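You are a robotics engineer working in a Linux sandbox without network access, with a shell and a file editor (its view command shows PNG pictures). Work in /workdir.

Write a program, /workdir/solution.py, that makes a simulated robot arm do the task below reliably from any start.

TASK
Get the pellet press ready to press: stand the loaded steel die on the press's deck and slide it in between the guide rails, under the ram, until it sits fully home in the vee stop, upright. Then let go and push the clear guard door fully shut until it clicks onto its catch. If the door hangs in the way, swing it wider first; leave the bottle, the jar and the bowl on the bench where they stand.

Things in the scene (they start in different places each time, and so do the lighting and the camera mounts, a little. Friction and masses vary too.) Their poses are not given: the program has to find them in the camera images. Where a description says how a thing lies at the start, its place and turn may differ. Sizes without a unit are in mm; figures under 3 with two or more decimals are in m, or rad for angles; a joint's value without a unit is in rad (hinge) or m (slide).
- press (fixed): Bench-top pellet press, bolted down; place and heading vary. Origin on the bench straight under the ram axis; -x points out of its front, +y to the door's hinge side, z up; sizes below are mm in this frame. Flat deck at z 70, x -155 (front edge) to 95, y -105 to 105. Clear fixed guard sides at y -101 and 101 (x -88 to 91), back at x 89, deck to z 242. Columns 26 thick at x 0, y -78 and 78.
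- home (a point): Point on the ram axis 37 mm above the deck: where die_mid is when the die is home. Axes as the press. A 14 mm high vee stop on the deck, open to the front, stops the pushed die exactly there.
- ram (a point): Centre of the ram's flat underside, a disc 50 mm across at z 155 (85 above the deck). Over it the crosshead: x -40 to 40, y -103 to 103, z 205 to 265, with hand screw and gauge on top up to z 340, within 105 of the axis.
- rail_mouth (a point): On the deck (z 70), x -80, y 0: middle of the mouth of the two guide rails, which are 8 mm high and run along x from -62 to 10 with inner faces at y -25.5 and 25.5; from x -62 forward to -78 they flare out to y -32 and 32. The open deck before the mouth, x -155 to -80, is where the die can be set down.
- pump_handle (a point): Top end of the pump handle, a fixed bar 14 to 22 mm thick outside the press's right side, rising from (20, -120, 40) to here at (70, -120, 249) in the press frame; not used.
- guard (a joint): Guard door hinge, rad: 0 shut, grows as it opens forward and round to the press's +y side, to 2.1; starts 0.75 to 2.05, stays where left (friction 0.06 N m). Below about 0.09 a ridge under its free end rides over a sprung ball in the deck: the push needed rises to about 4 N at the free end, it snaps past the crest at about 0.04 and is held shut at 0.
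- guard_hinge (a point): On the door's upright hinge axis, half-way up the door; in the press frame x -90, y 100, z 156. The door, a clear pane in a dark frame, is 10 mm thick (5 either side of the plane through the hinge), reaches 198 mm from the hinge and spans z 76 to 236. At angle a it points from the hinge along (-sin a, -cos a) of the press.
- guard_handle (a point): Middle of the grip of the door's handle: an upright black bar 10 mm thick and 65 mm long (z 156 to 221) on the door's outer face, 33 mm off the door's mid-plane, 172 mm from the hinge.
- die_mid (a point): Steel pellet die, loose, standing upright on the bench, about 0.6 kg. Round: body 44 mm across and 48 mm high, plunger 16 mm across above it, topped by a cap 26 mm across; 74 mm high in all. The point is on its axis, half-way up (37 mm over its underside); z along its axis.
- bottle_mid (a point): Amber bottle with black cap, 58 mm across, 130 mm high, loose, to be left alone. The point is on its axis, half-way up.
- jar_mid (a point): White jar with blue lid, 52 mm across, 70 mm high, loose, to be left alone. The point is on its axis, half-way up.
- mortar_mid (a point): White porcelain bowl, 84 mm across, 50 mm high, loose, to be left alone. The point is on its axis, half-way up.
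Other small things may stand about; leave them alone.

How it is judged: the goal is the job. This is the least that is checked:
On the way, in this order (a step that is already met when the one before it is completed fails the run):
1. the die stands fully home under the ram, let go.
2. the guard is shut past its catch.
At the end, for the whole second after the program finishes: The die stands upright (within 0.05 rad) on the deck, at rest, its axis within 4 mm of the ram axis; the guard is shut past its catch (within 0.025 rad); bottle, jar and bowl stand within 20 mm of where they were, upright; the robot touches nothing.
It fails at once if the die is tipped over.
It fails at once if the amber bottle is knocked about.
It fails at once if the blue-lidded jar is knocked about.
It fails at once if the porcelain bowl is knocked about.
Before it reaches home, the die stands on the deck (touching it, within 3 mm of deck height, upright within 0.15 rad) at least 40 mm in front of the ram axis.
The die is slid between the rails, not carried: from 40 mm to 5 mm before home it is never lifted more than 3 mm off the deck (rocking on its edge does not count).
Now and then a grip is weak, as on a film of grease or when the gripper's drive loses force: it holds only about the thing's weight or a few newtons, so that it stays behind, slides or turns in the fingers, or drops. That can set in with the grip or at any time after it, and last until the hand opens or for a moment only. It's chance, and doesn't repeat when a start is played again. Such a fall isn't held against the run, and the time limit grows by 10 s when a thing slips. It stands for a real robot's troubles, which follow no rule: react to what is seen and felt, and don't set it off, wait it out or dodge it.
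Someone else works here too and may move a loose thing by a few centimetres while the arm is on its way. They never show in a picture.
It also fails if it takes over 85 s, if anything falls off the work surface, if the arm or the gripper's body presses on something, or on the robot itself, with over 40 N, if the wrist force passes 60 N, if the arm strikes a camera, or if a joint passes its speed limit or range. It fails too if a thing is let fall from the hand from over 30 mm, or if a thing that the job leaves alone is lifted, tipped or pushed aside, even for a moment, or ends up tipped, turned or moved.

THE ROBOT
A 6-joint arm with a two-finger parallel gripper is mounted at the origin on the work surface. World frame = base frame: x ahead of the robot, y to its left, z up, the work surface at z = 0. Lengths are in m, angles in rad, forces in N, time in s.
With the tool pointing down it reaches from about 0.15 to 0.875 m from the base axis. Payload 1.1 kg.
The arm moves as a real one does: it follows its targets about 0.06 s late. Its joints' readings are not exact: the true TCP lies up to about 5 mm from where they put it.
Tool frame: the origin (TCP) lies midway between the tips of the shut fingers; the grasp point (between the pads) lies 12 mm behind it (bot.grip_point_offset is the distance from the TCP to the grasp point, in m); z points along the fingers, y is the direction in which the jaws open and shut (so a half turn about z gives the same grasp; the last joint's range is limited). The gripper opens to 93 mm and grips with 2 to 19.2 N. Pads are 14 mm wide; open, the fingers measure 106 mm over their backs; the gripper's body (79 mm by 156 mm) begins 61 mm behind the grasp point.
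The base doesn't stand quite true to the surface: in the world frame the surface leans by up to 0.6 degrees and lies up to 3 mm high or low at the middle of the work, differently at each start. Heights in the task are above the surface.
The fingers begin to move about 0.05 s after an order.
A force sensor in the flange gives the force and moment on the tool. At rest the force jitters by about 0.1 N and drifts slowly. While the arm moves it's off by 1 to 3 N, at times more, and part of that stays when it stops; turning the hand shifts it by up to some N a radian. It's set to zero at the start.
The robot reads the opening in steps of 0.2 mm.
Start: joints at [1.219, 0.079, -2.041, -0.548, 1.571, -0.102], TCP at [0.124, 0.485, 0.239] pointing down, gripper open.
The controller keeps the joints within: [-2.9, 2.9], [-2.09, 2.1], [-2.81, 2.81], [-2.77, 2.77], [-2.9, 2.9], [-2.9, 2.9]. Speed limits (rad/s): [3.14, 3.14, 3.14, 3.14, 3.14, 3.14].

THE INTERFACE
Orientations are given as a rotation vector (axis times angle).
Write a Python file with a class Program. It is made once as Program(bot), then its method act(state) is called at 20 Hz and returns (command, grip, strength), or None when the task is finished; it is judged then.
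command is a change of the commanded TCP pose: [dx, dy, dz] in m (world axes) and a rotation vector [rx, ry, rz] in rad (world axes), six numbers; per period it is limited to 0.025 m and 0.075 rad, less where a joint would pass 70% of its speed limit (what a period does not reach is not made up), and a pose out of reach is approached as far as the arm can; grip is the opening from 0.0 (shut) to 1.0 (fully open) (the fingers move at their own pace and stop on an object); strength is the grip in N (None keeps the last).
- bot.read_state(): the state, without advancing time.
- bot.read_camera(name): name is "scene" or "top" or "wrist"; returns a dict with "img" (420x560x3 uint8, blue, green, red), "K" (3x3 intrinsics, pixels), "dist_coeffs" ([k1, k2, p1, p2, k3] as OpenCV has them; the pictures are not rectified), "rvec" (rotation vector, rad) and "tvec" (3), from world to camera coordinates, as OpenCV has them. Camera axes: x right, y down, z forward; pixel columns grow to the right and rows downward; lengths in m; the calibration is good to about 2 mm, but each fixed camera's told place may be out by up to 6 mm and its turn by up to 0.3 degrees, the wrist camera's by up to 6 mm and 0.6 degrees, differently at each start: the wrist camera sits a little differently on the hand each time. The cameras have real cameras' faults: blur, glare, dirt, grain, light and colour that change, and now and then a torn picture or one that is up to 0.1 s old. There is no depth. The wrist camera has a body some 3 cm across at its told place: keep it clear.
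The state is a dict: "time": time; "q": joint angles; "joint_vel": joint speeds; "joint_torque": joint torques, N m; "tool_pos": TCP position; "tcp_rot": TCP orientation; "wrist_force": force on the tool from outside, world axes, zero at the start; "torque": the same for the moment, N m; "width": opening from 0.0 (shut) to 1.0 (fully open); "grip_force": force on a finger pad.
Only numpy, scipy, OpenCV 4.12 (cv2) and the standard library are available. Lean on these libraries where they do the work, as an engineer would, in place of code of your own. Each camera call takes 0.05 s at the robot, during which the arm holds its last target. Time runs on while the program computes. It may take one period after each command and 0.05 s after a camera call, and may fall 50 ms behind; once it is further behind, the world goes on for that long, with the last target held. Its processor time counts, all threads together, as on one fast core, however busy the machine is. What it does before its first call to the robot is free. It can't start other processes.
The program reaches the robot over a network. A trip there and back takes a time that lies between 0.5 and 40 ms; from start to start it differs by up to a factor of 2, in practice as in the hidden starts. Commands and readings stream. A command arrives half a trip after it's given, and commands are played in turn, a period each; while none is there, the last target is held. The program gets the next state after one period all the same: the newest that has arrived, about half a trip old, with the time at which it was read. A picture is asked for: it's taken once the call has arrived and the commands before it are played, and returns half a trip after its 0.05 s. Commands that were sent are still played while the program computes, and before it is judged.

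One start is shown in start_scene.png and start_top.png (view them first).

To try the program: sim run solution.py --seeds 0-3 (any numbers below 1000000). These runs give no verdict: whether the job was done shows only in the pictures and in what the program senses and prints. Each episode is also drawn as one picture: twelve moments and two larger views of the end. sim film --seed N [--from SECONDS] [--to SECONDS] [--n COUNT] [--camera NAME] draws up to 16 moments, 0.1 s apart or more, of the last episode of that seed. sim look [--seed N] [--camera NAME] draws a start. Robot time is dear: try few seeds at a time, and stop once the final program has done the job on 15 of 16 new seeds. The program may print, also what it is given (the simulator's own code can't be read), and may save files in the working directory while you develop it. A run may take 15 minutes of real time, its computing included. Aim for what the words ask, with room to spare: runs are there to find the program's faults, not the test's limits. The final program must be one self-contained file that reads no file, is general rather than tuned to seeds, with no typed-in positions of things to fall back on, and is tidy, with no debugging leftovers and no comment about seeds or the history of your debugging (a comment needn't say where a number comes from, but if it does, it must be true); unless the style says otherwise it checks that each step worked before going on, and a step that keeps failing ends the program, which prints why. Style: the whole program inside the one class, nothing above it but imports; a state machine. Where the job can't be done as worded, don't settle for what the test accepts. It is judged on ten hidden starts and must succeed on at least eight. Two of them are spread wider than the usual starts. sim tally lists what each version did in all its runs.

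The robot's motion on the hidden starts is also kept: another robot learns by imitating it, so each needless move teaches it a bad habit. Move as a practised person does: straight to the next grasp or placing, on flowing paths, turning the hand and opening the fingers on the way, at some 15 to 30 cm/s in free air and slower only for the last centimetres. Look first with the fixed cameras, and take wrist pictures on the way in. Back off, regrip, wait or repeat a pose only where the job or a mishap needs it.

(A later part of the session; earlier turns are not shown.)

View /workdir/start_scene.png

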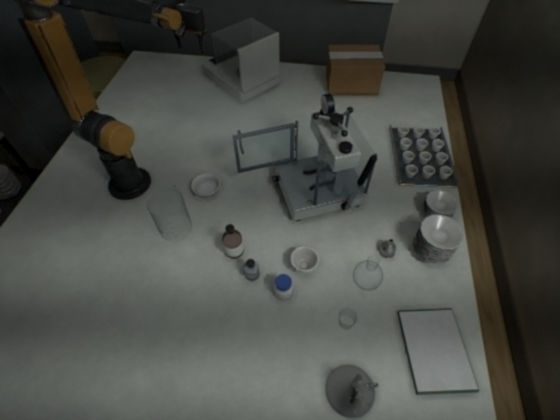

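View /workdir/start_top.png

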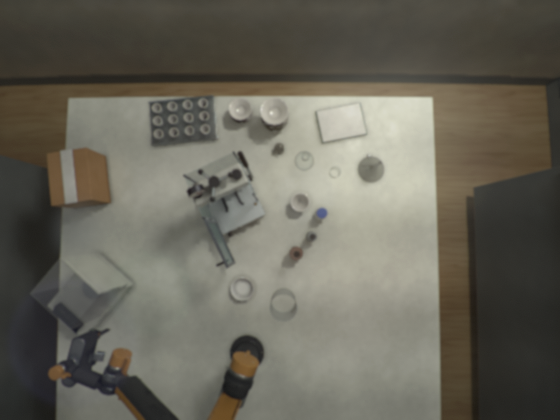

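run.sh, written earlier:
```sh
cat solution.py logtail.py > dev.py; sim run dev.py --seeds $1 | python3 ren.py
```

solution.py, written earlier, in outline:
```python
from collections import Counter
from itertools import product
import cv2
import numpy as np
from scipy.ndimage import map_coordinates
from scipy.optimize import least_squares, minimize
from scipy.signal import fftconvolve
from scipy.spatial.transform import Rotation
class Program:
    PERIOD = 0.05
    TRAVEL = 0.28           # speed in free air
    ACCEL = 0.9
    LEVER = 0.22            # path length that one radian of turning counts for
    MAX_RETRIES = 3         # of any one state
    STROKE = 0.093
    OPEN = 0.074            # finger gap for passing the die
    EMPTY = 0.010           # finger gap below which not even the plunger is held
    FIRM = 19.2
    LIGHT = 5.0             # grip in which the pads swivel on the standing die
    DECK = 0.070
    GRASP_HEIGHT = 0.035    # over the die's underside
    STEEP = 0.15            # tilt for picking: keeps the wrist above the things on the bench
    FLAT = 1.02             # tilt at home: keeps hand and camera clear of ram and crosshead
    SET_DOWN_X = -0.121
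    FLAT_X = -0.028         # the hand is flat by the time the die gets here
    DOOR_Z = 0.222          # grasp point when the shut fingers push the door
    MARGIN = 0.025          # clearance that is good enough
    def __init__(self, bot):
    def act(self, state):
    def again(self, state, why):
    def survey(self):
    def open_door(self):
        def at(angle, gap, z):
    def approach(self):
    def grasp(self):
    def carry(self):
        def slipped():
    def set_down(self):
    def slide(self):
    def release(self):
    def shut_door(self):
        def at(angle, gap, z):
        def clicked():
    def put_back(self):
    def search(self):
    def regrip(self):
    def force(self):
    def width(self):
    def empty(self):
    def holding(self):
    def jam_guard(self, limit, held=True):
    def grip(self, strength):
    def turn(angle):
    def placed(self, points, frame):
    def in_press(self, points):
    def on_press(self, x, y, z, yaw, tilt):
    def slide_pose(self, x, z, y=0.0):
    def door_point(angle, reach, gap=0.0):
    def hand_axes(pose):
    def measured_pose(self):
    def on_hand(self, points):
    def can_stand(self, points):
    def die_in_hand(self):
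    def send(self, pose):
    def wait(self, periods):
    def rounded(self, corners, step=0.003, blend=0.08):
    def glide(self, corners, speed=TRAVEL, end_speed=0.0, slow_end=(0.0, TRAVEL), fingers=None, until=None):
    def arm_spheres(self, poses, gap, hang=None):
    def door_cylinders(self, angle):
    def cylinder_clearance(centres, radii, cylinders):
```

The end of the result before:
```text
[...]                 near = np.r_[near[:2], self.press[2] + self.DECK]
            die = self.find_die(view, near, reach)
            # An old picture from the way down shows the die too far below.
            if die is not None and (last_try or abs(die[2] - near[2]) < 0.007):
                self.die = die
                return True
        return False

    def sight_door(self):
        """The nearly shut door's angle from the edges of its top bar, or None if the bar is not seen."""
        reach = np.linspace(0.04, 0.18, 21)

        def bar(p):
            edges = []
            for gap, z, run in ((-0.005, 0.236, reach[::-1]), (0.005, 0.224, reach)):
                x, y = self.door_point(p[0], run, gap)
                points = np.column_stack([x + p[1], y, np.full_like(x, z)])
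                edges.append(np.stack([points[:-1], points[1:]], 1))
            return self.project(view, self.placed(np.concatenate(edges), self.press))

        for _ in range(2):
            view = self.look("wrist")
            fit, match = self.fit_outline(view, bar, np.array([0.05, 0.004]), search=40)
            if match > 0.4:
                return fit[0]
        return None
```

```bash
cd /workdir && ls; ls -t pics | head -50; grep -l "seed 44:" /tmp/bash_jobs.*/*/stdout | while read f; do echo == $f; grep -A25 -E "^seed (30|44|51|53):" $f | head -90; done; sim tally --help 2>&1 | head
python3 - <<'E'
import cv2,glob,numpy as np
fs=sorted(glob.glob('pics/film_84_*.png')+glob.glob('pics/film_92_*.png'))
t=[]
for f in fs:
    im=cv2.resize(cv2.imread(f)[675:,:600],(400,300),interpolation=cv2.INTER_AREA)
    cv2.putText(im,f[-8:-4],(330,20),0,0.6,(0,0,255),2);t.append(im)
cv2.imwrite('/tmp/ends.png',np.vstack([np.hstack(t[i:i+4]) for i in range(0,16,4)]))
E
```

View /tmp/ends.png

```text
a.png
b.png
data
dbg_solution.py
dev.py
e1.py
e10.py
e2.py
e3.py
e4.py
e5.py
e6.py
e7.py
e8.py
e9.py
ed.py
grab.py
inj_drop.py
inj_lift.py
inj_slide.py
inj_weak.py
inject.py
kin.py
logtail.py
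m_scene.png
m_top.png
obj.pkl
off.py
p1.py
p2.py
p3.py
pics
pics.py
plot.py
press.pkl
prof
ren.py
run.sh
show.py
solution.py
start_scene.png
start_top.png
t1.py
t10.py
t2.py
t3.py
t4.py
t5.py
t6.py
t7.py
t8.py
t9.py
u.py
film_92_1015.png
film_92_1014.png
film_92_1013.png
film_92_1012.png
film_92_1011.png
film_92_1010.png
film_92_1009.png
film_92_1008.png
film_84_1007.png
film_84_1006.png
film_84_1005.png
film_84_1004.png
film_84_1003.png
film_84_1002.png
film_84_1001.png
film_84_1000.png
part_1_51.png
film_76_53.png
film_76_51.png
film_76_44.png
film_76_30.png
film_40_11.png
film_39_10.png
film_38_4.png
film_37_2.png
film_36_23.png
film_36_14.png
film_36_13.png
film_36_9.png
film_36_7.png
film_36_3.png
film_36_1.png
film_36_0.png
film_28_8.png
film_28_5.png
film_26_5.png
part_0_8.png
film_25_8.png
look_3.png
look_2.png
look_1.png
usage: sim tally [-h] [program]

positional arguments:
  program

options:
  -h, --help  show this help message and exit
```

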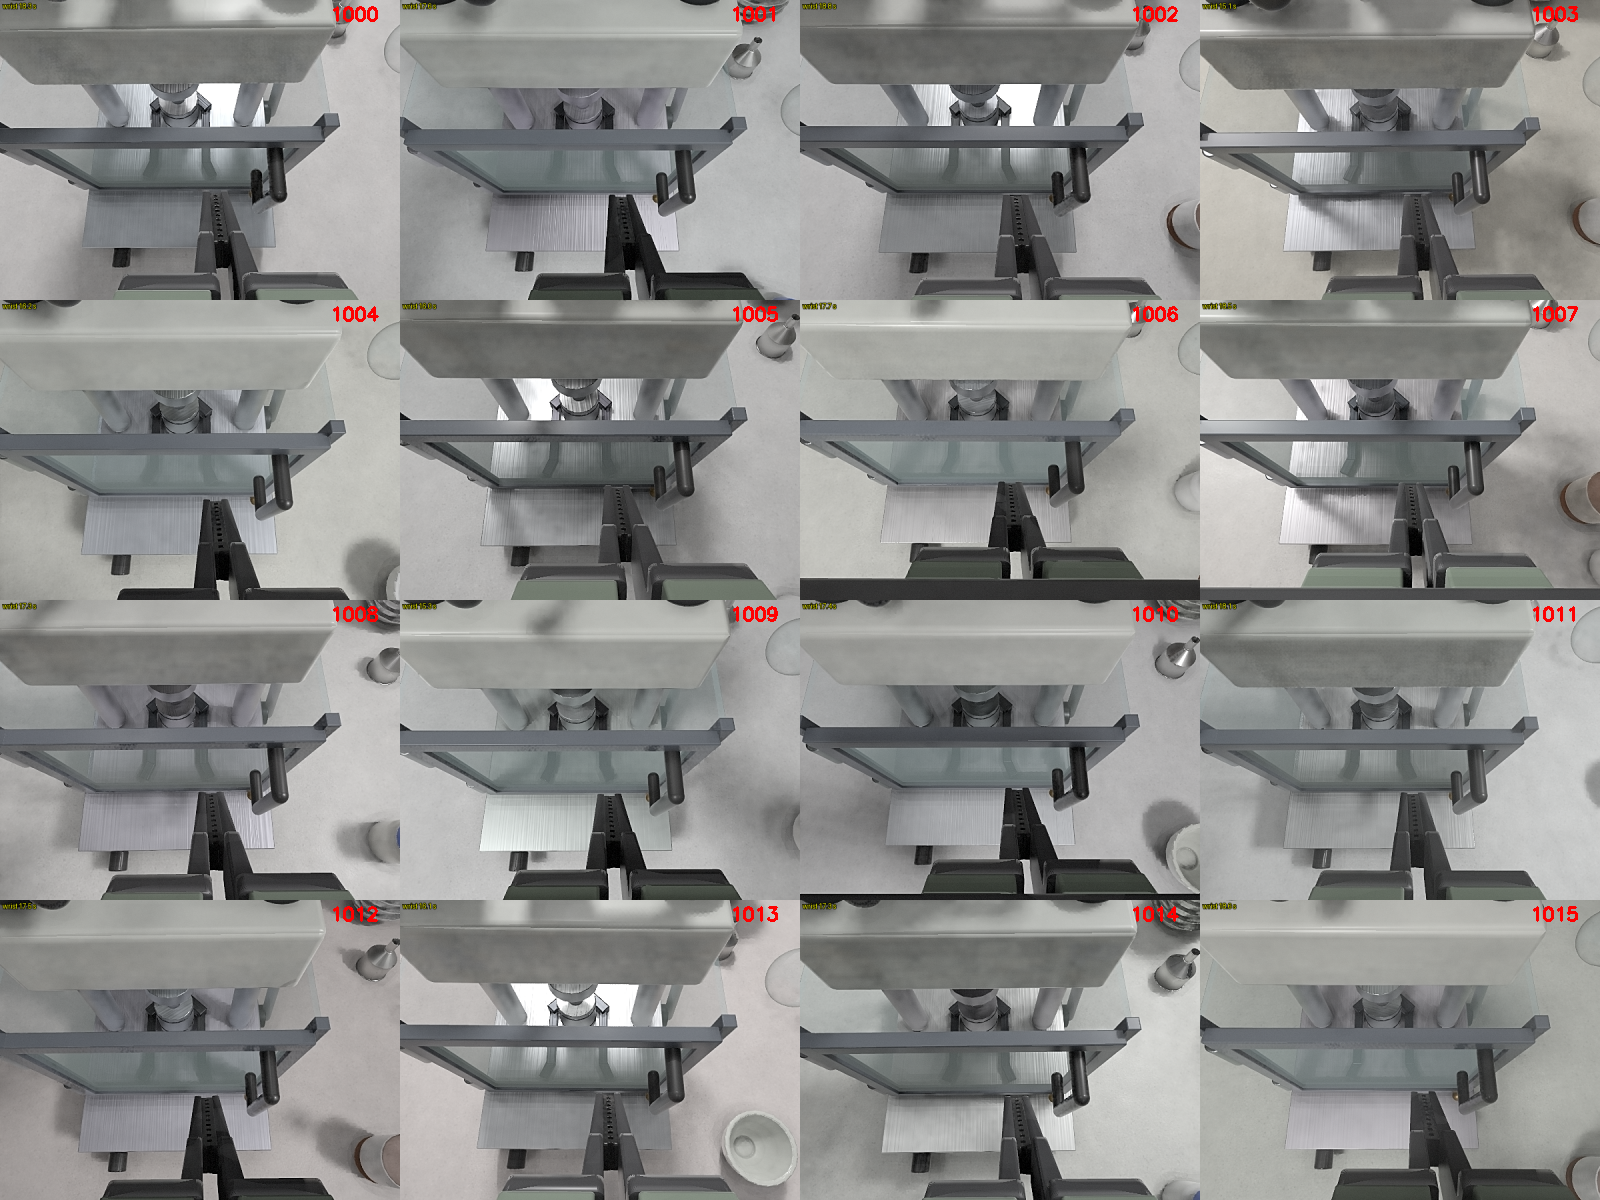

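View /workdir/pics/part_1_51.png

```bash
cd /workdir && cat run.sh logtail.py; ls data | grep -E "(_|^)(30|44|51|53)" | head -30; diff <(sed 's/ *$//' dev.py) solution.py | head -150
python3 - <<'E'
import cv2,numpy as np
cv2.imwrite('/tmp/four.png',np.vstack([np.hstack([cv2.imread(f'pics/film_76_{s}.png')[:675] for s in p]) for p in ((30,44),(51,53))]))
E
```

View /tmp/four.png

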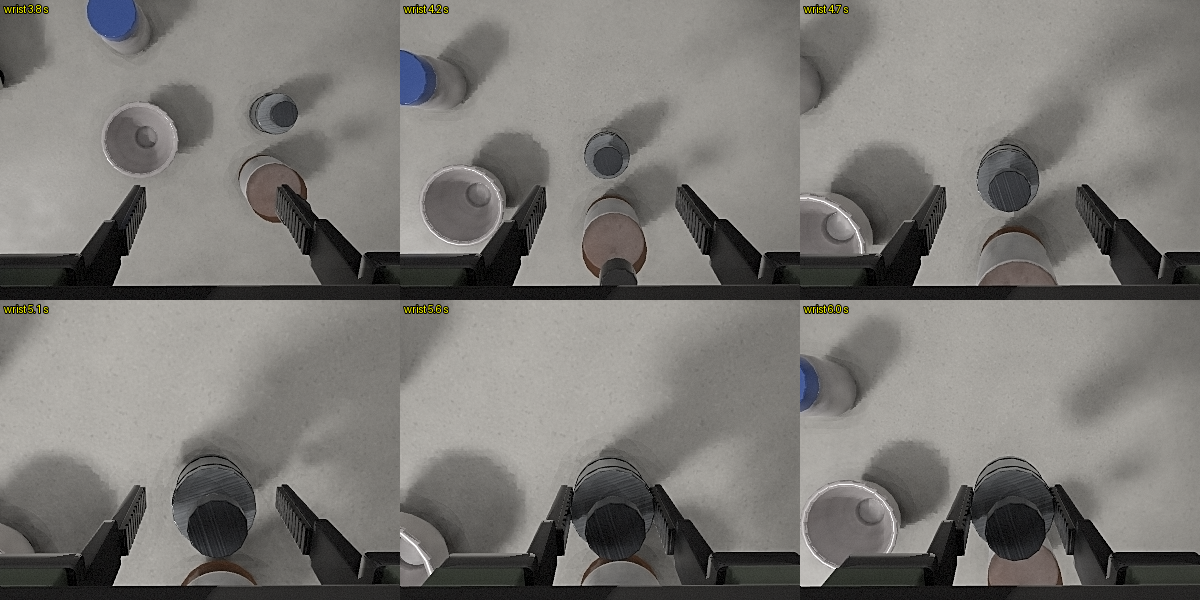

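```text
cat solution.py logtail.py > dev.py; sim run dev.py --seeds $1 | python3 ren.py

import pickle as _pk, time as _tm
np.set_printoptions(precision=4,suppress=True)
_Base = Program
class _Bot:
    def __init__(s, bot, owner): s.bot=bot; s.o=owner; s.grip_point_offset=bot.grip_point_offset
    def read_state(s): return s.bot.read_state()
    def read_camera(s, n):
        r=s.bot.read_camera(n); s.o._pics.append(dict(name=n,shot=r,state=s.o.state,after=s.bot.read_state(),pose=np.array(s.o.pose),step=s.o.running.__name__,press=np.array(getattr(s.o,'press',0)),die=np.array(getattr(s.o,'die',0)))); return r
class Program(_Base):
    def __init__(s, bot):
        s._pics=[]; s._log=[]; s._f='/workdir/data/r_%d.pkl'%_tm.time_ns(); print(s._f)
        super().__init__(_Bot(bot,s))
    def _dump(s): _pk.dump(dict(pics=s._pics,log=s._log),open(s._f,'wb'))
    def __del__(s): s._dump()
    def act(s, st):
        t=_tm.process_time()
        try: r=super().act(st)
        except BaseException: s._dump(); raise
        new=not s._log or s._log[-1]['step']!=s.running.__name__
        s._log.append(dict(state=st,pose=np.array(s.pose),meas=s.measured_pose(),cmd=r,step=s.running.__name__,cpu=_tm.process_time()-t,press=np.array(getattr(s,'press',0))))
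        if r is None or new: s._dump()
        return r
1a2
> from itertools import product
199c200
<                                       until=self.jam_guard(14))):
---
>                                       until=self.jam_guard(18))):
524,529c525,529
<         for ahead, z in ((0.0, 0.0), (0.0, 0.30), (0.06, 0.30), (0.12, 0.32)):
<             for top in (0.19, 0.24):
<                 via = self.pose + 0.4 * (hover - self.pose)
<                 via[:2] -= ahead * self.turn(self.press[3])[:2, 0]
<                 via[2] = z or 0.6 * self.pose[2] + 0.4 * top
<                 routes.append([via, np.r_[hover[:2], top, hover[3:]], hover])
---
>         for detour, climb, top in product((0.0, 0.06, 0.12), (0.0, 0.09), (0.19, 0.24)):
>             above = np.r_[hover[:2], top, hover[3:]]
>             via = self.pose + 0.4 * (above - self.pose)
>             via[:3] += self.turn(self.press[3]) @ [-detour, 0, climb]
>             routes.append([via, above, hover])
778c778
<             padded = cv2.copyMakeBorder(cv2.GaussianBlur(view["grey"], (0, 0), 1.2), *4 * [search], cv2.BORDER_REPLICATE)
---
>             padded = np.pad(cv2.GaussianBlur(view["grey"], (0, 0), 1.2), search, "edge")
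902,924d901
< 
< import pickle as _pk, time as _tm
< np.set_printoptions(precision=4,suppress=True)
< _Base = Program
< class _Bot:
<     def __init__(s, bot, owner): s.bot=bot; s.o=owner; s.grip_point_offset=bot.grip_point_offset
<     def read_state(s): return s.bot.read_state()
<     def read_camera(s, n):
<         r=s.bot.read_camera(n); s.o._pics.append(dict(name=n,shot=r,state=s.o.state,after=s.bot.read_state(),pose=np.array(s.o.pose),step=s.o.running.__name__,press=np.array(getattr(s.o,'press',0)),die=np.array(getattr(s.o,'die',0)))); return r
< class Program(_Base):
<     def __init__(s, bot):
<         s._pics=[]; s._log=[]; s._f='/workdir/data/r_%d.pkl'%_tm.time_ns(); print(s._f)
<         super().__init__(_Bot(bot,s))
<     def _dump(s): _pk.dump(dict(pics=s._pics,log=s._log),open(s._f,'wb'))
<     def __del__(s): s._dump()
<     def act(s, st):
<         t=_tm.process_time()
<         try: r=super().act(st)
<         except BaseException: s._dump(); raise
<         new=not s._log or s._log[-1]['step']!=s.running.__name__
<         s._log.append(dict(state=st,pose=np.array(s.pose),meas=s.measured_pose(),cmd=r,step=s.running.__name__,cpu=_tm.process_time()-t,press=np.array(getattr(s,'press',0))))
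<         if r is None or new: s._dump()
<         return r
```

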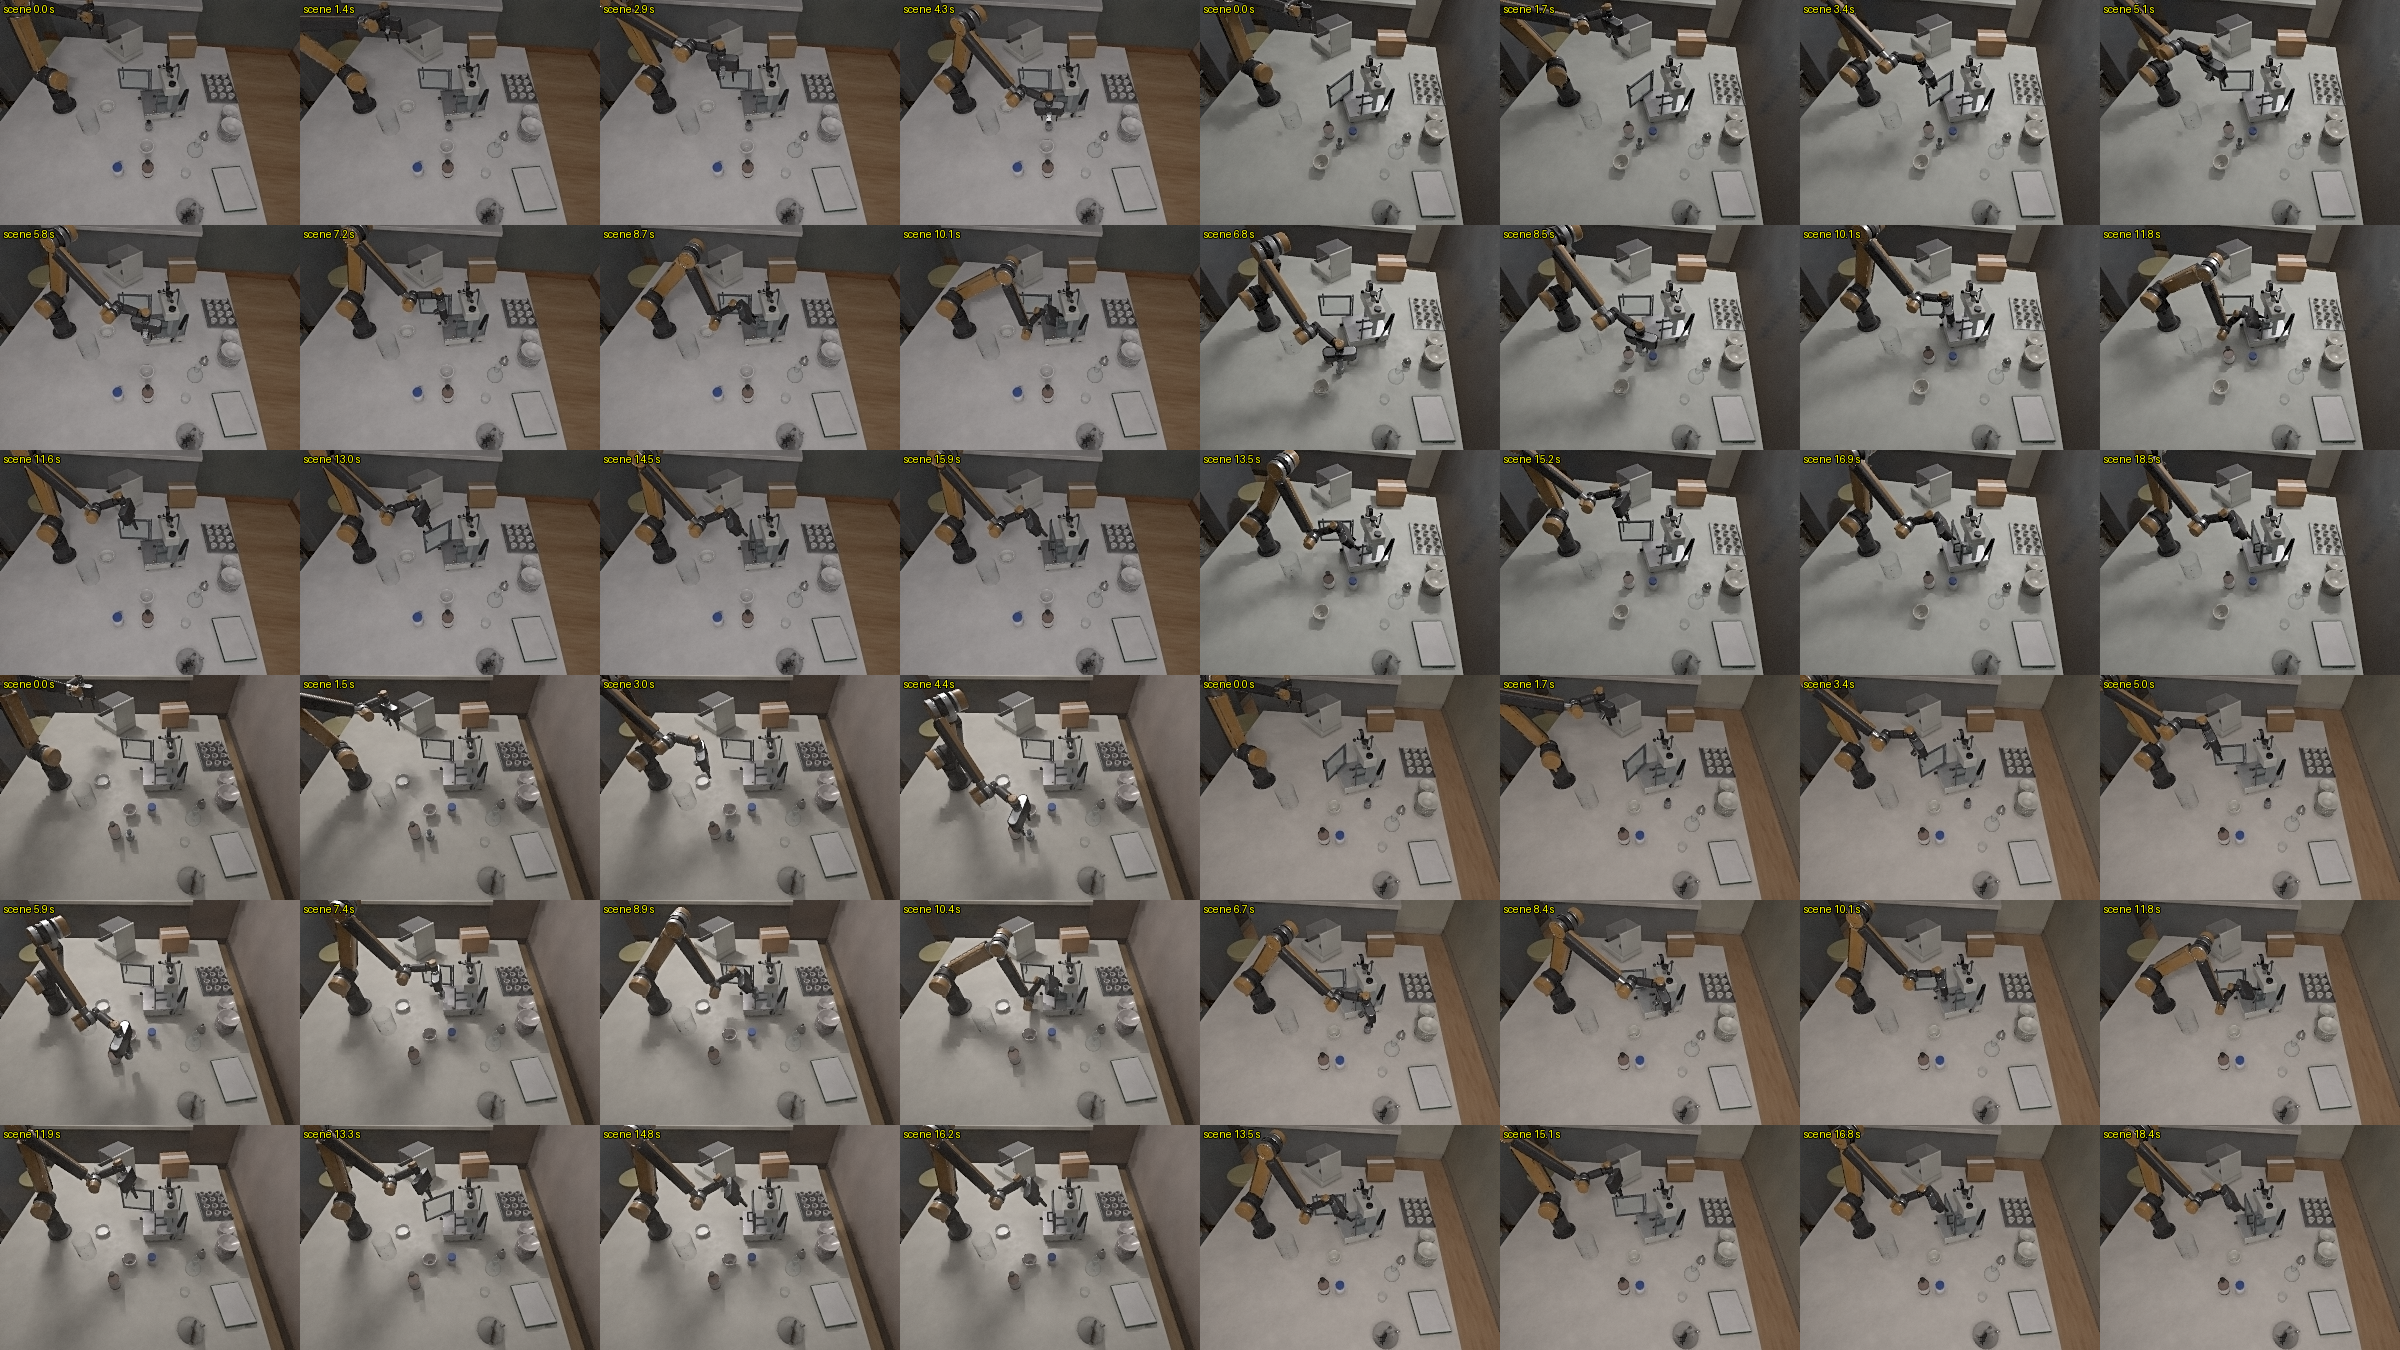

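```bash
cd /workdir && ls -t data | head -12; cat ren.py off.py | head -60; cat > chk.py <<'E'
import pickle,glob,os,numpy as np
from solution import Program
np.set_printoptions(precision=3,suppress=True,linewidth=200)
for f in sorted(glob.glob('data/*.pkl'),key=os.path.getmtime)[-4:]:
    d=pickle.load(open(f,'rb'))
    shots={p['name']:p['shot'] for p in d['pics'][:3]}
    class B:
        grip_point_offset=0.012
        def read_camera(s,n): return shots[n]
    P=Program(B()); P.state=d['log'][0]['state']
    v=[P.look('scene'),P.look('top')]; P.find_press(v); P.find_loose_things(v)
    print(f,'die',P.die); 
    for ob in P.obstacles:
        best=[]
        for l in d['log']:
            held=l['step'] in('carry',)
            c,r=P.arm_spheres(l['meas'][None],l['state']['width']*.093,0.0 if held else None)
            best.append(P.cylinder_clearance(c,r,[ob])[0])
        i=int(np.argmin(best)); l=d['log'][i]
        print('  ',np.array(ob),'min %.1f mm'%(1000*best[i]),l['step'],'%.2f'%l['state']['time'],l['meas'],np.array(l['state']['wrist_force']))
E
python3 chk.py
```

```text
r44.pkl
r53.pkl
r51.pkl
r30.pkl
s54.pkl
s55.pkl
s53.pkl
s52.pkl
s51.pkl
s48.pkl
s50.pkl
s49.pkl
import sys,re,os
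seed=None
for l in sys.stdin:
    m=re.match(r'seed (\d+)',l)
    if m: seed=m.group(1)
    m=re.search(r'(/workdir/data/(\w)_\d+\.pkl)',l)
    if m and os.path.exists(m.group(1)):
        os.rename(m.group(1),'/workdir/data/%s%s.pkl'%({'g':'s'}.get(m.group(2),m.group(2)),seed)); continue
    print(l,end='')
from u import *
import time, importlib, solution
class Bot:
    grip_point_offset=.0115
    def read_camera(s,n): return s.shots[n]
def mk(d):
    b=Bot(); b.shots={n:d[n][0] for n in ('scene','top','wrist')}; P=solution.Program(b); P.state=d['state']; P.pose=P.measured_pose(); return P
def draw(view,last,k=2,crop=None):
    im=cv2.resize(np.clip(view['img']*(200/np.percentile(view['img'],95)),0,255).astype('u1'),None,fx=k,fy=k,interpolation=2)
    for l in last:
      for s,ok in zip(*l):
        q=(s.mean(0)+.5)*k-.5; cv2.circle(im,tuple((q*16).round().astype(int)),20,(0,255,0) if ok else (0,0,255),-1,16,4)
    return im
data/r30.pkl die [ 0.571 -0.119 -0.004]
   [ 0.451 -0.41   0.026  0.072] min 225.4 mm grasp 4.82 [ 0.568 -0.113  0.032  1.645  0.151] [-0.769  0.06  -0.245]
   [ 0.595 -0.395  0.029  0.108] min 200.8 mm grasp 4.82 [ 0.568 -0.113  0.032  1.645  0.151] [-0.769  0.06  -0.245]
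   [ 0.595 -0.395  0.016  0.132] min 210.9 mm grasp 4.77 [ 0.568 -0.113  0.034  1.645  0.151] [-0.788 -0.102 -0.33 ]
   [ 0.58  -0.26   0.042  0.052] min 74.9 mm grasp 4.87 [ 0.568 -0.113  0.032  1.646  0.151] [-0.613 -0.206 -0.186]
data/r51.pkl die [ 0.498 -0.358 -0.004]
   [ 0.604 -0.197  0.026  0.072] min 65.3 mm carry 6.59 [ 0.502 -0.2    0.146 -0.062  0.149] [-1.437 -0.424 -3.83 ]
   [ 0.423 -0.344  0.029  0.108] min 6.8 mm grasp 5.14 [ 0.505 -0.358  0.037 -0.201  0.151] [-0.267  0.705 -0.092]
   [ 0.423 -0.344  0.016  0.132] min 18.4 mm carry 5.59 [ 0.505 -0.357  0.046 -0.2    0.144] [-1.789  0.393 -5.944]
   [0.282 0.002 0.042 0.052] min 67.3 mm slide 9.34 [0.658 0.063 0.106 0.102 0.946] [-2.157 -0.013  1.909]
   [ 0.483 -0.208  0.042  0.052] min 50.0 mm carry 6.69 [ 0.502 -0.173  0.146 -0.038  0.149] [-1.205  0.058 -4.343]
data/r53.pkl die [ 0.703 -0.121  0.003]
   [ 0.571 -0.355  0.026  0.072] min 162.1 mm grasp 7.25 [ 0.695 -0.123  0.031  0.386  0.148] [ 2.258 -0.49  -0.086]
   [ 0.492 -0.37   0.029  0.108] min 156.6 mm carry 7.55 [ 0.696 -0.124  0.033  0.386  0.152] [ 3.282 -0.343 -0.632]
   [ 0.492 -0.37   0.016  0.132] min 158.2 mm grasp 7.50 [ 0.696 -0.124  0.033  0.386  0.152] [ 3.134  0.687 -4.198]
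   [ 0.501 -0.176  0.042  0.052] min 79.3 mm release 12.50 [0.651 0.099 0.103 0.417 1.026] [-3.332 -5.733  8.161]
data/r44.pkl die [ 0.54  -0.26  -0.001]
   [ 0.598 -0.184  0.026  0.072] min 27.5 mm grasp 7.23 [ 0.535 -0.256  0.033  1.841  0.154] [-1.469  0.688  0.163]
   [ 0.469 -0.206  0.029  0.108] min 12.4 mm carry 7.68 [ 0.532 -0.255  0.035  1.841  0.16 ] [-1.489 -0.195 -8.295]
   [ 0.469 -0.206  0.016  0.132] min 23.8 mm carry 7.73 [ 0.532 -0.255  0.041  1.841  0.16 ] [-0.318 -0.468 -7.576]
   [ 0.471 -0.386  0.042  0.052] min 51.7 mm carry 7.53 [ 0.535 -0.257  0.032  1.841  0.152] [-0.76  -0.375 -0.004]
```

```bash
cd /workdir && cat > chk2.py <<'E'
import pickle,numpy as np,cv2
np.set_printoptions(precision=2,suppress=True,linewidth=200)
out=[]
for s in (30,44,51,53):
    d=pickle.load(open(f'data/r{s}.pkl','rb'))
    sc=[p for p in d['pics'] if p['name']=='scene']
    print(s,[(p['step'],round(p['state']['time'],1)) for p in sc])
    a,b=[cv2.GaussianBlur(cv2.cvtColor(p['shot']['img'],cv2.COLOR_BGR2GRAY).astype('f4'),(0,0),0.8) for p in (sc[0],sc[-1])]
    a,b=np.log(a+5),np.log(b+5); df=b-a; df-=cv2.GaussianBlur(df,(0,0),8)
    im=np.clip(128+df*500,0,255).astype('u1')[170:350,120:400]
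    ref=np.clip(np.exp(a)*1.6,0,255).astype('u1')[170:350,120:400]
    out.append(cv2.resize(np.hstack([ref,im]),None,fx=2,fy=2,interpolation=2))
    if s in(44,51):
        for l in d['log']:
            t=l['state']['time']
            if l['step'] in('grasp','carry') and (4.5<t<6.2 if s==51 else 6.7<t<8.3): print('%.2f'%t,l['step'],l['meas'][:3]*1000,np.array(l['state']['wrist_force']),np.array(l['state']['torque']),'%.0f'%(93*l['state']['width']))
cv2.imwrite('/tmp/d.png',np.vstack(out))
E
python3 chk2.py
```

View /tmp/d.png

```text
30 [('survey', 0.1), ('release', 10.0)]
44 [('survey', 0.1), ('open_door', 4.2), ('release', 12.5)]
6.73 grasp [ 539.45 -258.2    95.96] [-1.18 -0.32  1.24] [-0.07  0.01  0.  ] 74
6.78 grasp [ 538.3  -257.74   88.47] [-1.35 -0.54  0.62] [-0.07  0.   -0.  ] 74
6.83 grasp [ 537.46 -257.41   81.29] [-1.14 -0.9   1.1 ] [-0.08  0.    0.02] 74
6.88 grasp [ 536.83 -257.19   74.28] [-0.73  0.05  1.68] [-0.08 -0.01 -0.  ] 74
6.93 grasp [ 536.36 -257.02   67.32] [-1.    0.44  1.92] [-0.06 -0.01  0.01] 74
6.98 grasp [ 536.04 -256.91   60.34] [-1.21  0.3   0.84] [-0.06  0.01 -0.  ] 74
7.03 grasp [ 535.89 -256.86   53.35] [-1.3   0.22  1.17] [-0.08 -0.   -0.02] 74
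7.08 grasp [ 535.85 -256.84   46.37] [-1.17  0.64  0.38] [-0.08  0.02  0.01] 74
7.13 grasp [ 535.58 -256.71   39.77] [-0.53  0.08  1.01] [-0.07  0.02 -0.01] 74
7.18 grasp [ 534.96 -256.4    34.86] [-1.55  0.18 -0.83] [-0.07 -0.    0.01] 74
7.23 grasp [ 534.69 -256.3    32.79] [-1.47  0.69  0.16] [-0.06  0.01  0.01] 74
7.28 grasp [ 534.92 -256.48   32.3 ] [-0.96 -0.14  0.33] [-0.08 -0.01  0.  ] 74
7.33 grasp [ 535.02 -256.58   32.3 ] [-1.33 -0.12 -0.04] [-0.05  0.01  0.  ] 74
7.38 grasp [ 535.03 -256.61   32.31] [-1.06 -0.48  0.65] [-0.07  0.01  0.  ] 68
7.43 grasp [ 535.02 -256.63   32.32] [-1.2  -0.59  0.27] [-0.06 -0.   -0.  ] 56
7.48 grasp [ 534.89 -256.79   32.29] [ 0.29 -0.39  0.75] [-0.15 -0.34 -0.03] 44
7.53 carry [ 534.91 -256.76   32.28] [-0.76 -0.38 -0.  ] [-0.07  0.07 -0.  ] 44
7.58 carry [ 534.9  -256.76   32.29] [-0.19 -0.56 -1.04] [-0.14 -0.1  -0.02] 44
7.63 carry [ 533.89 -256.17   32.45] [ 0.03 -1.14 -6.5 ] [-0.28 -0.09  0.  ] 44
7.68 carry [ 532.44 -255.24   34.69] [-1.49 -0.2  -8.3 ] [-0.2  -0.01  0.01] 44
7.73 carry [ 532.2  -255.08   40.66] [-0.32 -0.47 -7.58] [-0.23 -0.03  0.01] 44
7.78 carry [ 532.65 -255.36   48.74] [-0.27 -0.84 -6.42] [-0.23 -0.06  0.  ] 44
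7.83 carry [ 532.96 -255.57   57.02] [-0.39  0.42 -6.58] [-0.26 -0.09  0.01] 44
7.88 carry [ 532.72 -255.42   65.94] [-0.48 -0.5  -6.61] [-0.25 -0.06  0.02] 44
7.93 carry [ 532.34 -255.18   76.7 ] [-0.72 -0.38 -7.95] [-0.25 -0.05  0.02] 44
7.98 carry [ 532.26 -255.12   89.87] [-1.54 -0.78 -6.19] [-0.21 -0.03 -0.01] 44
8.03 carry [ 532.75 -255.41  104.48] [-1.13  0.69 -5.21] [-0.23 -0.06  0.02] 44
8.08 carry [ 533.61 -255.42  118.34] [-1.34 -1.27 -4.89] [-0.31 -0.01  0.02] 44
8.13 carry [ 534.7  -253.91  129.1 ] [-1.47 -1.38 -4.41] [-0.3  -0.07  0.03] 44
8.18 carry [ 535.6  -250.84  136.35] [-1.03 -1.38 -4.78] [-0.29 -0.03  0.02] 44
8.23 carry [ 536.68 -246.57  141.54] [-0.95 -1.28 -4.28] [-0.32 -0.06  0.03] 44
8.28 carry [ 537.53 -240.8   145.01] [ 0.35 -2.15 -5.75] [-0.25 -0.    0.01] 44
51 [('survey', 0.1), ('release', 10.3)]
4.54 grasp [ 498.09 -357.85  106.89] [-0.38  0.44  1.53] [-0.03  0.01  0.01] 74
4.59 grasp [ 499.57 -358.76  104.26] [-1.48  0.18  1.28] [-0.01  0.01 -0.01] 74
4.64 grasp [ 501.07 -358.97   98.1 ] [-1.08  1.18  0.94] [-0.03  0.03  0.01] 74
4.69 grasp [ 502.22 -358.72   90.45] [-1.08  0.52  0.59] [-0.03  0.03 -0.01] 74
4.74 grasp [ 503.27 -358.51   82.88] [-0.96  0.57  0.09] [-0.03  0.02  0.01] 74
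4.79 grasp [ 504.22 -358.44   75.66] [-0.48  1.41  0.82] [-0.05  0.03  0.01] 74
4.84 grasp [ 504.94 -358.43   68.62] [-1.35  1.36  0.49] [-0.06  0.02 -0.01] 74
4.89 grasp [ 505.38 -358.45   61.64] [-0.49  0.61  0.16] [-0.04  0.05  0.02] 74
4.94 grasp [ 505.7  -358.56   54.84] [-0.24  1.01  1.01] [-0.04 -0.01  0.  ] 74
4.99 grasp [ 505.57 -358.47   47.87] [-0.41  0.86 -0.58] [-0.03  0.05 -0.01] 74
5.04 grasp [ 505.16 -358.11   41.82] [-0.35 -0.07 -1.06] [-0.03  0.04  0.01] 74
5.09 grasp [ 504.89 -357.86   38.37] [ 0.46  0.86 -0.72] [-0.03  0.07 -0.  ] 74
5.14 grasp [ 505.23 -357.98   37.28] [-0.27  0.7  -0.09] [-0.05  0.03 -0.  ] 74
5.19 grasp [ 505.69 -358.17   37.2 ] [-0.08  0.28  0.45] [-0.03  0.03 -0.  ] 74
5.24 grasp [ 506.   -358.24   37.42] [-0.38  0.7   0.16] [-0.03  0.04 -0.01] 68
5.29 grasp [ 506.15 -358.21   37.49] [-0.25  0.66  0.64] [-0.02  0.03  0.01] 56
5.34 grasp [ 506.1  -358.36   37.54] [ 1.17  2.48 -3.09] [ 0.53 -0.09  0.08] 44
5.39 carry [ 506.25 -358.19   37.53] [-0.33  0.34 -0.4 ] [-0.09  0.04 -0.02] 44
5.44 carry [ 506.23 -358.18   37.53] [-0.03 -0.43 -0.76] [-0.11 -0.04 -0.03] 44
5.49 carry [ 505.57 -357.61   37.69] [-0.7  -0.22 -5.44] [-0.01  0.14 -0.  ] 44
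5.54 carry [ 504.7  -356.83   40.13] [-0.47  0.87 -6.96] [0.04 0.23 0.  ] 44
5.59 carry [ 504.64 -356.76   46.32] [-1.79  0.39 -5.94] [ 0.04  0.18 -0.01] 44
5.64 carry [ 505.26 -357.26   54.63] [-1.24  0.36 -5.42] [-0.    0.14  0.  ] 44
5.69 carry [ 505.68 -357.6    62.96] [-1.    0.58 -5.15] [-0.02  0.13  0.  ] 44
5.74 carry [ 505.49 -357.44   71.75] [-0.47  1.2  -6.  ] [-0.    0.18 -0.02] 44
5.79 carry [ 505.16 -357.15   82.38] [-0.23 -0.13 -6.65] [ 0.01  0.15 -0.  ] 44
5.84 carry [ 504.87 -356.87   94.61] [-0.41  0.36 -6.2 ] [0.05 0.19 0.01] 44
5.89 carry [ 505.17 -356.92  106.57] [-0.33  0.32 -4.96] [-0.06  0.14 -0.  ] 44
5.94 carry [ 505.41 -355.88  116.76] [-1.8   0.16 -4.98] [-0.08  0.21 -0.01] 44
5.99 carry [ 505.73 -352.81  125.7 ] [-1.43 -0.35 -4.36] [-0.17  0.13 -0.03] 44
6.04 carry [ 505.73 -346.76  133.07] [-0.23 -1.46 -4.8 ] [-0.2   0.14 -0.04] 44
6.09 carry [ 505.43 -337.26  138.93] [-0.72 -1.76 -3.41] [-0.15  0.15 -0.02] 44
6.14 carry [ 505.21 -325.04  143.42] [-0.72 -0.56 -4.53] [-0.08  0.12 -0.02] 44
6.19 carry [ 504.89 -311.17  146.1 ] [ 0.05 -0.57 -4.77] [ 0.01  0.17 -0.  ] 44
53 [('survey', 0.1), ('open_door', 4.1), ('release', 12.5)]
```

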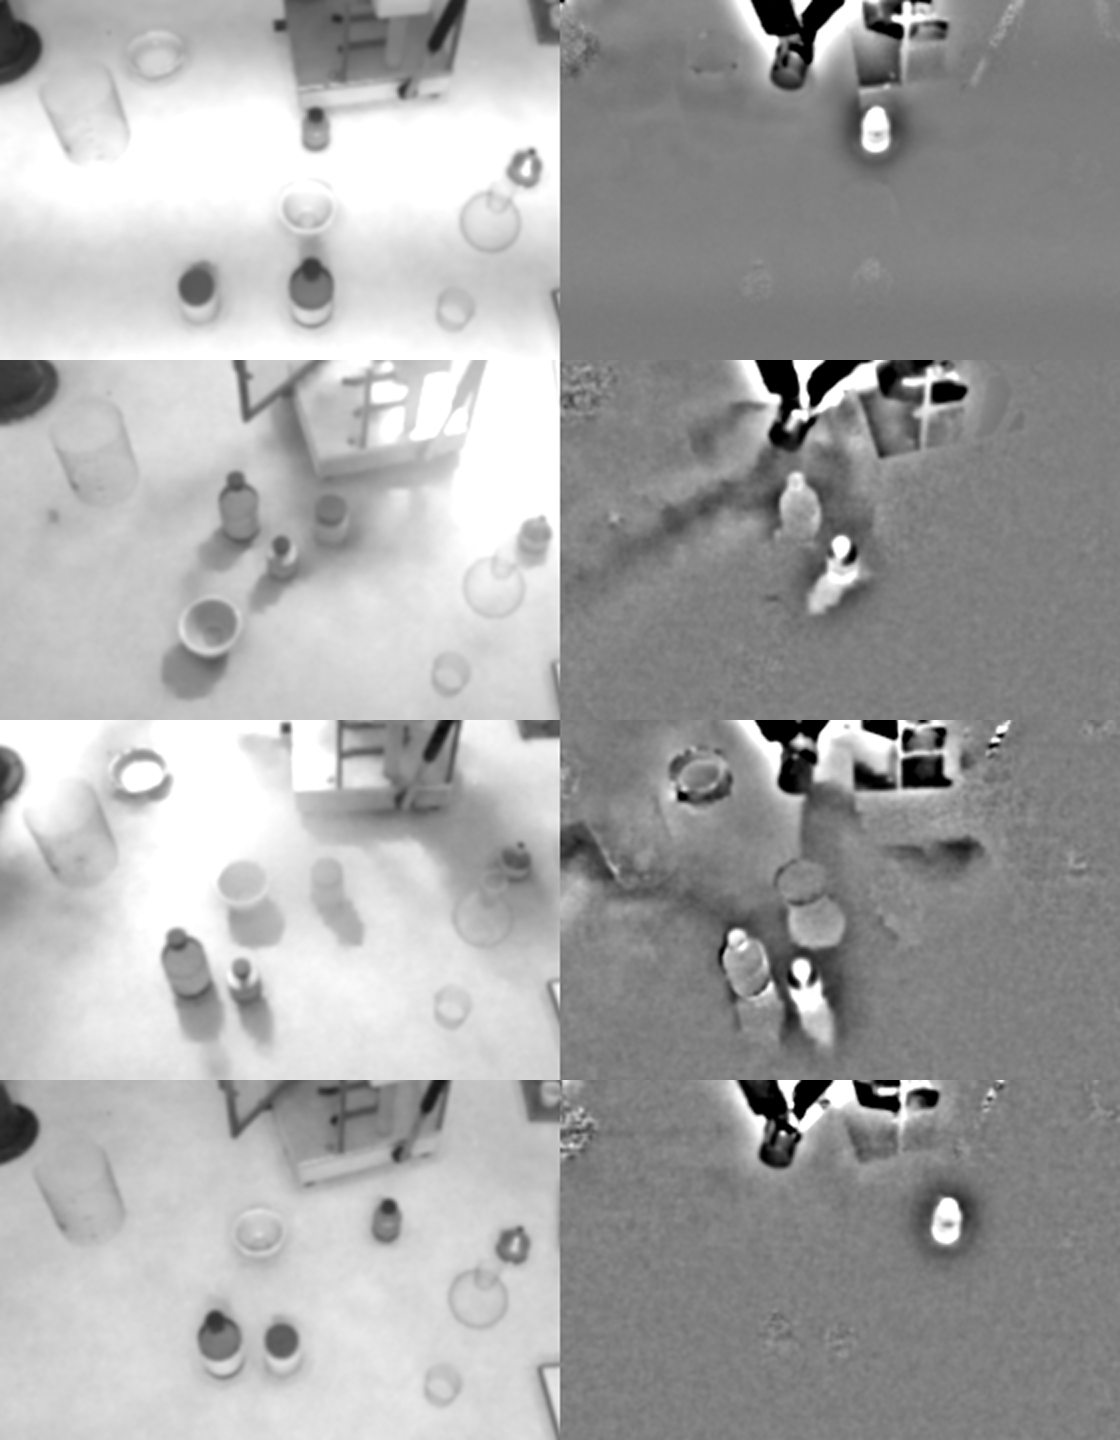

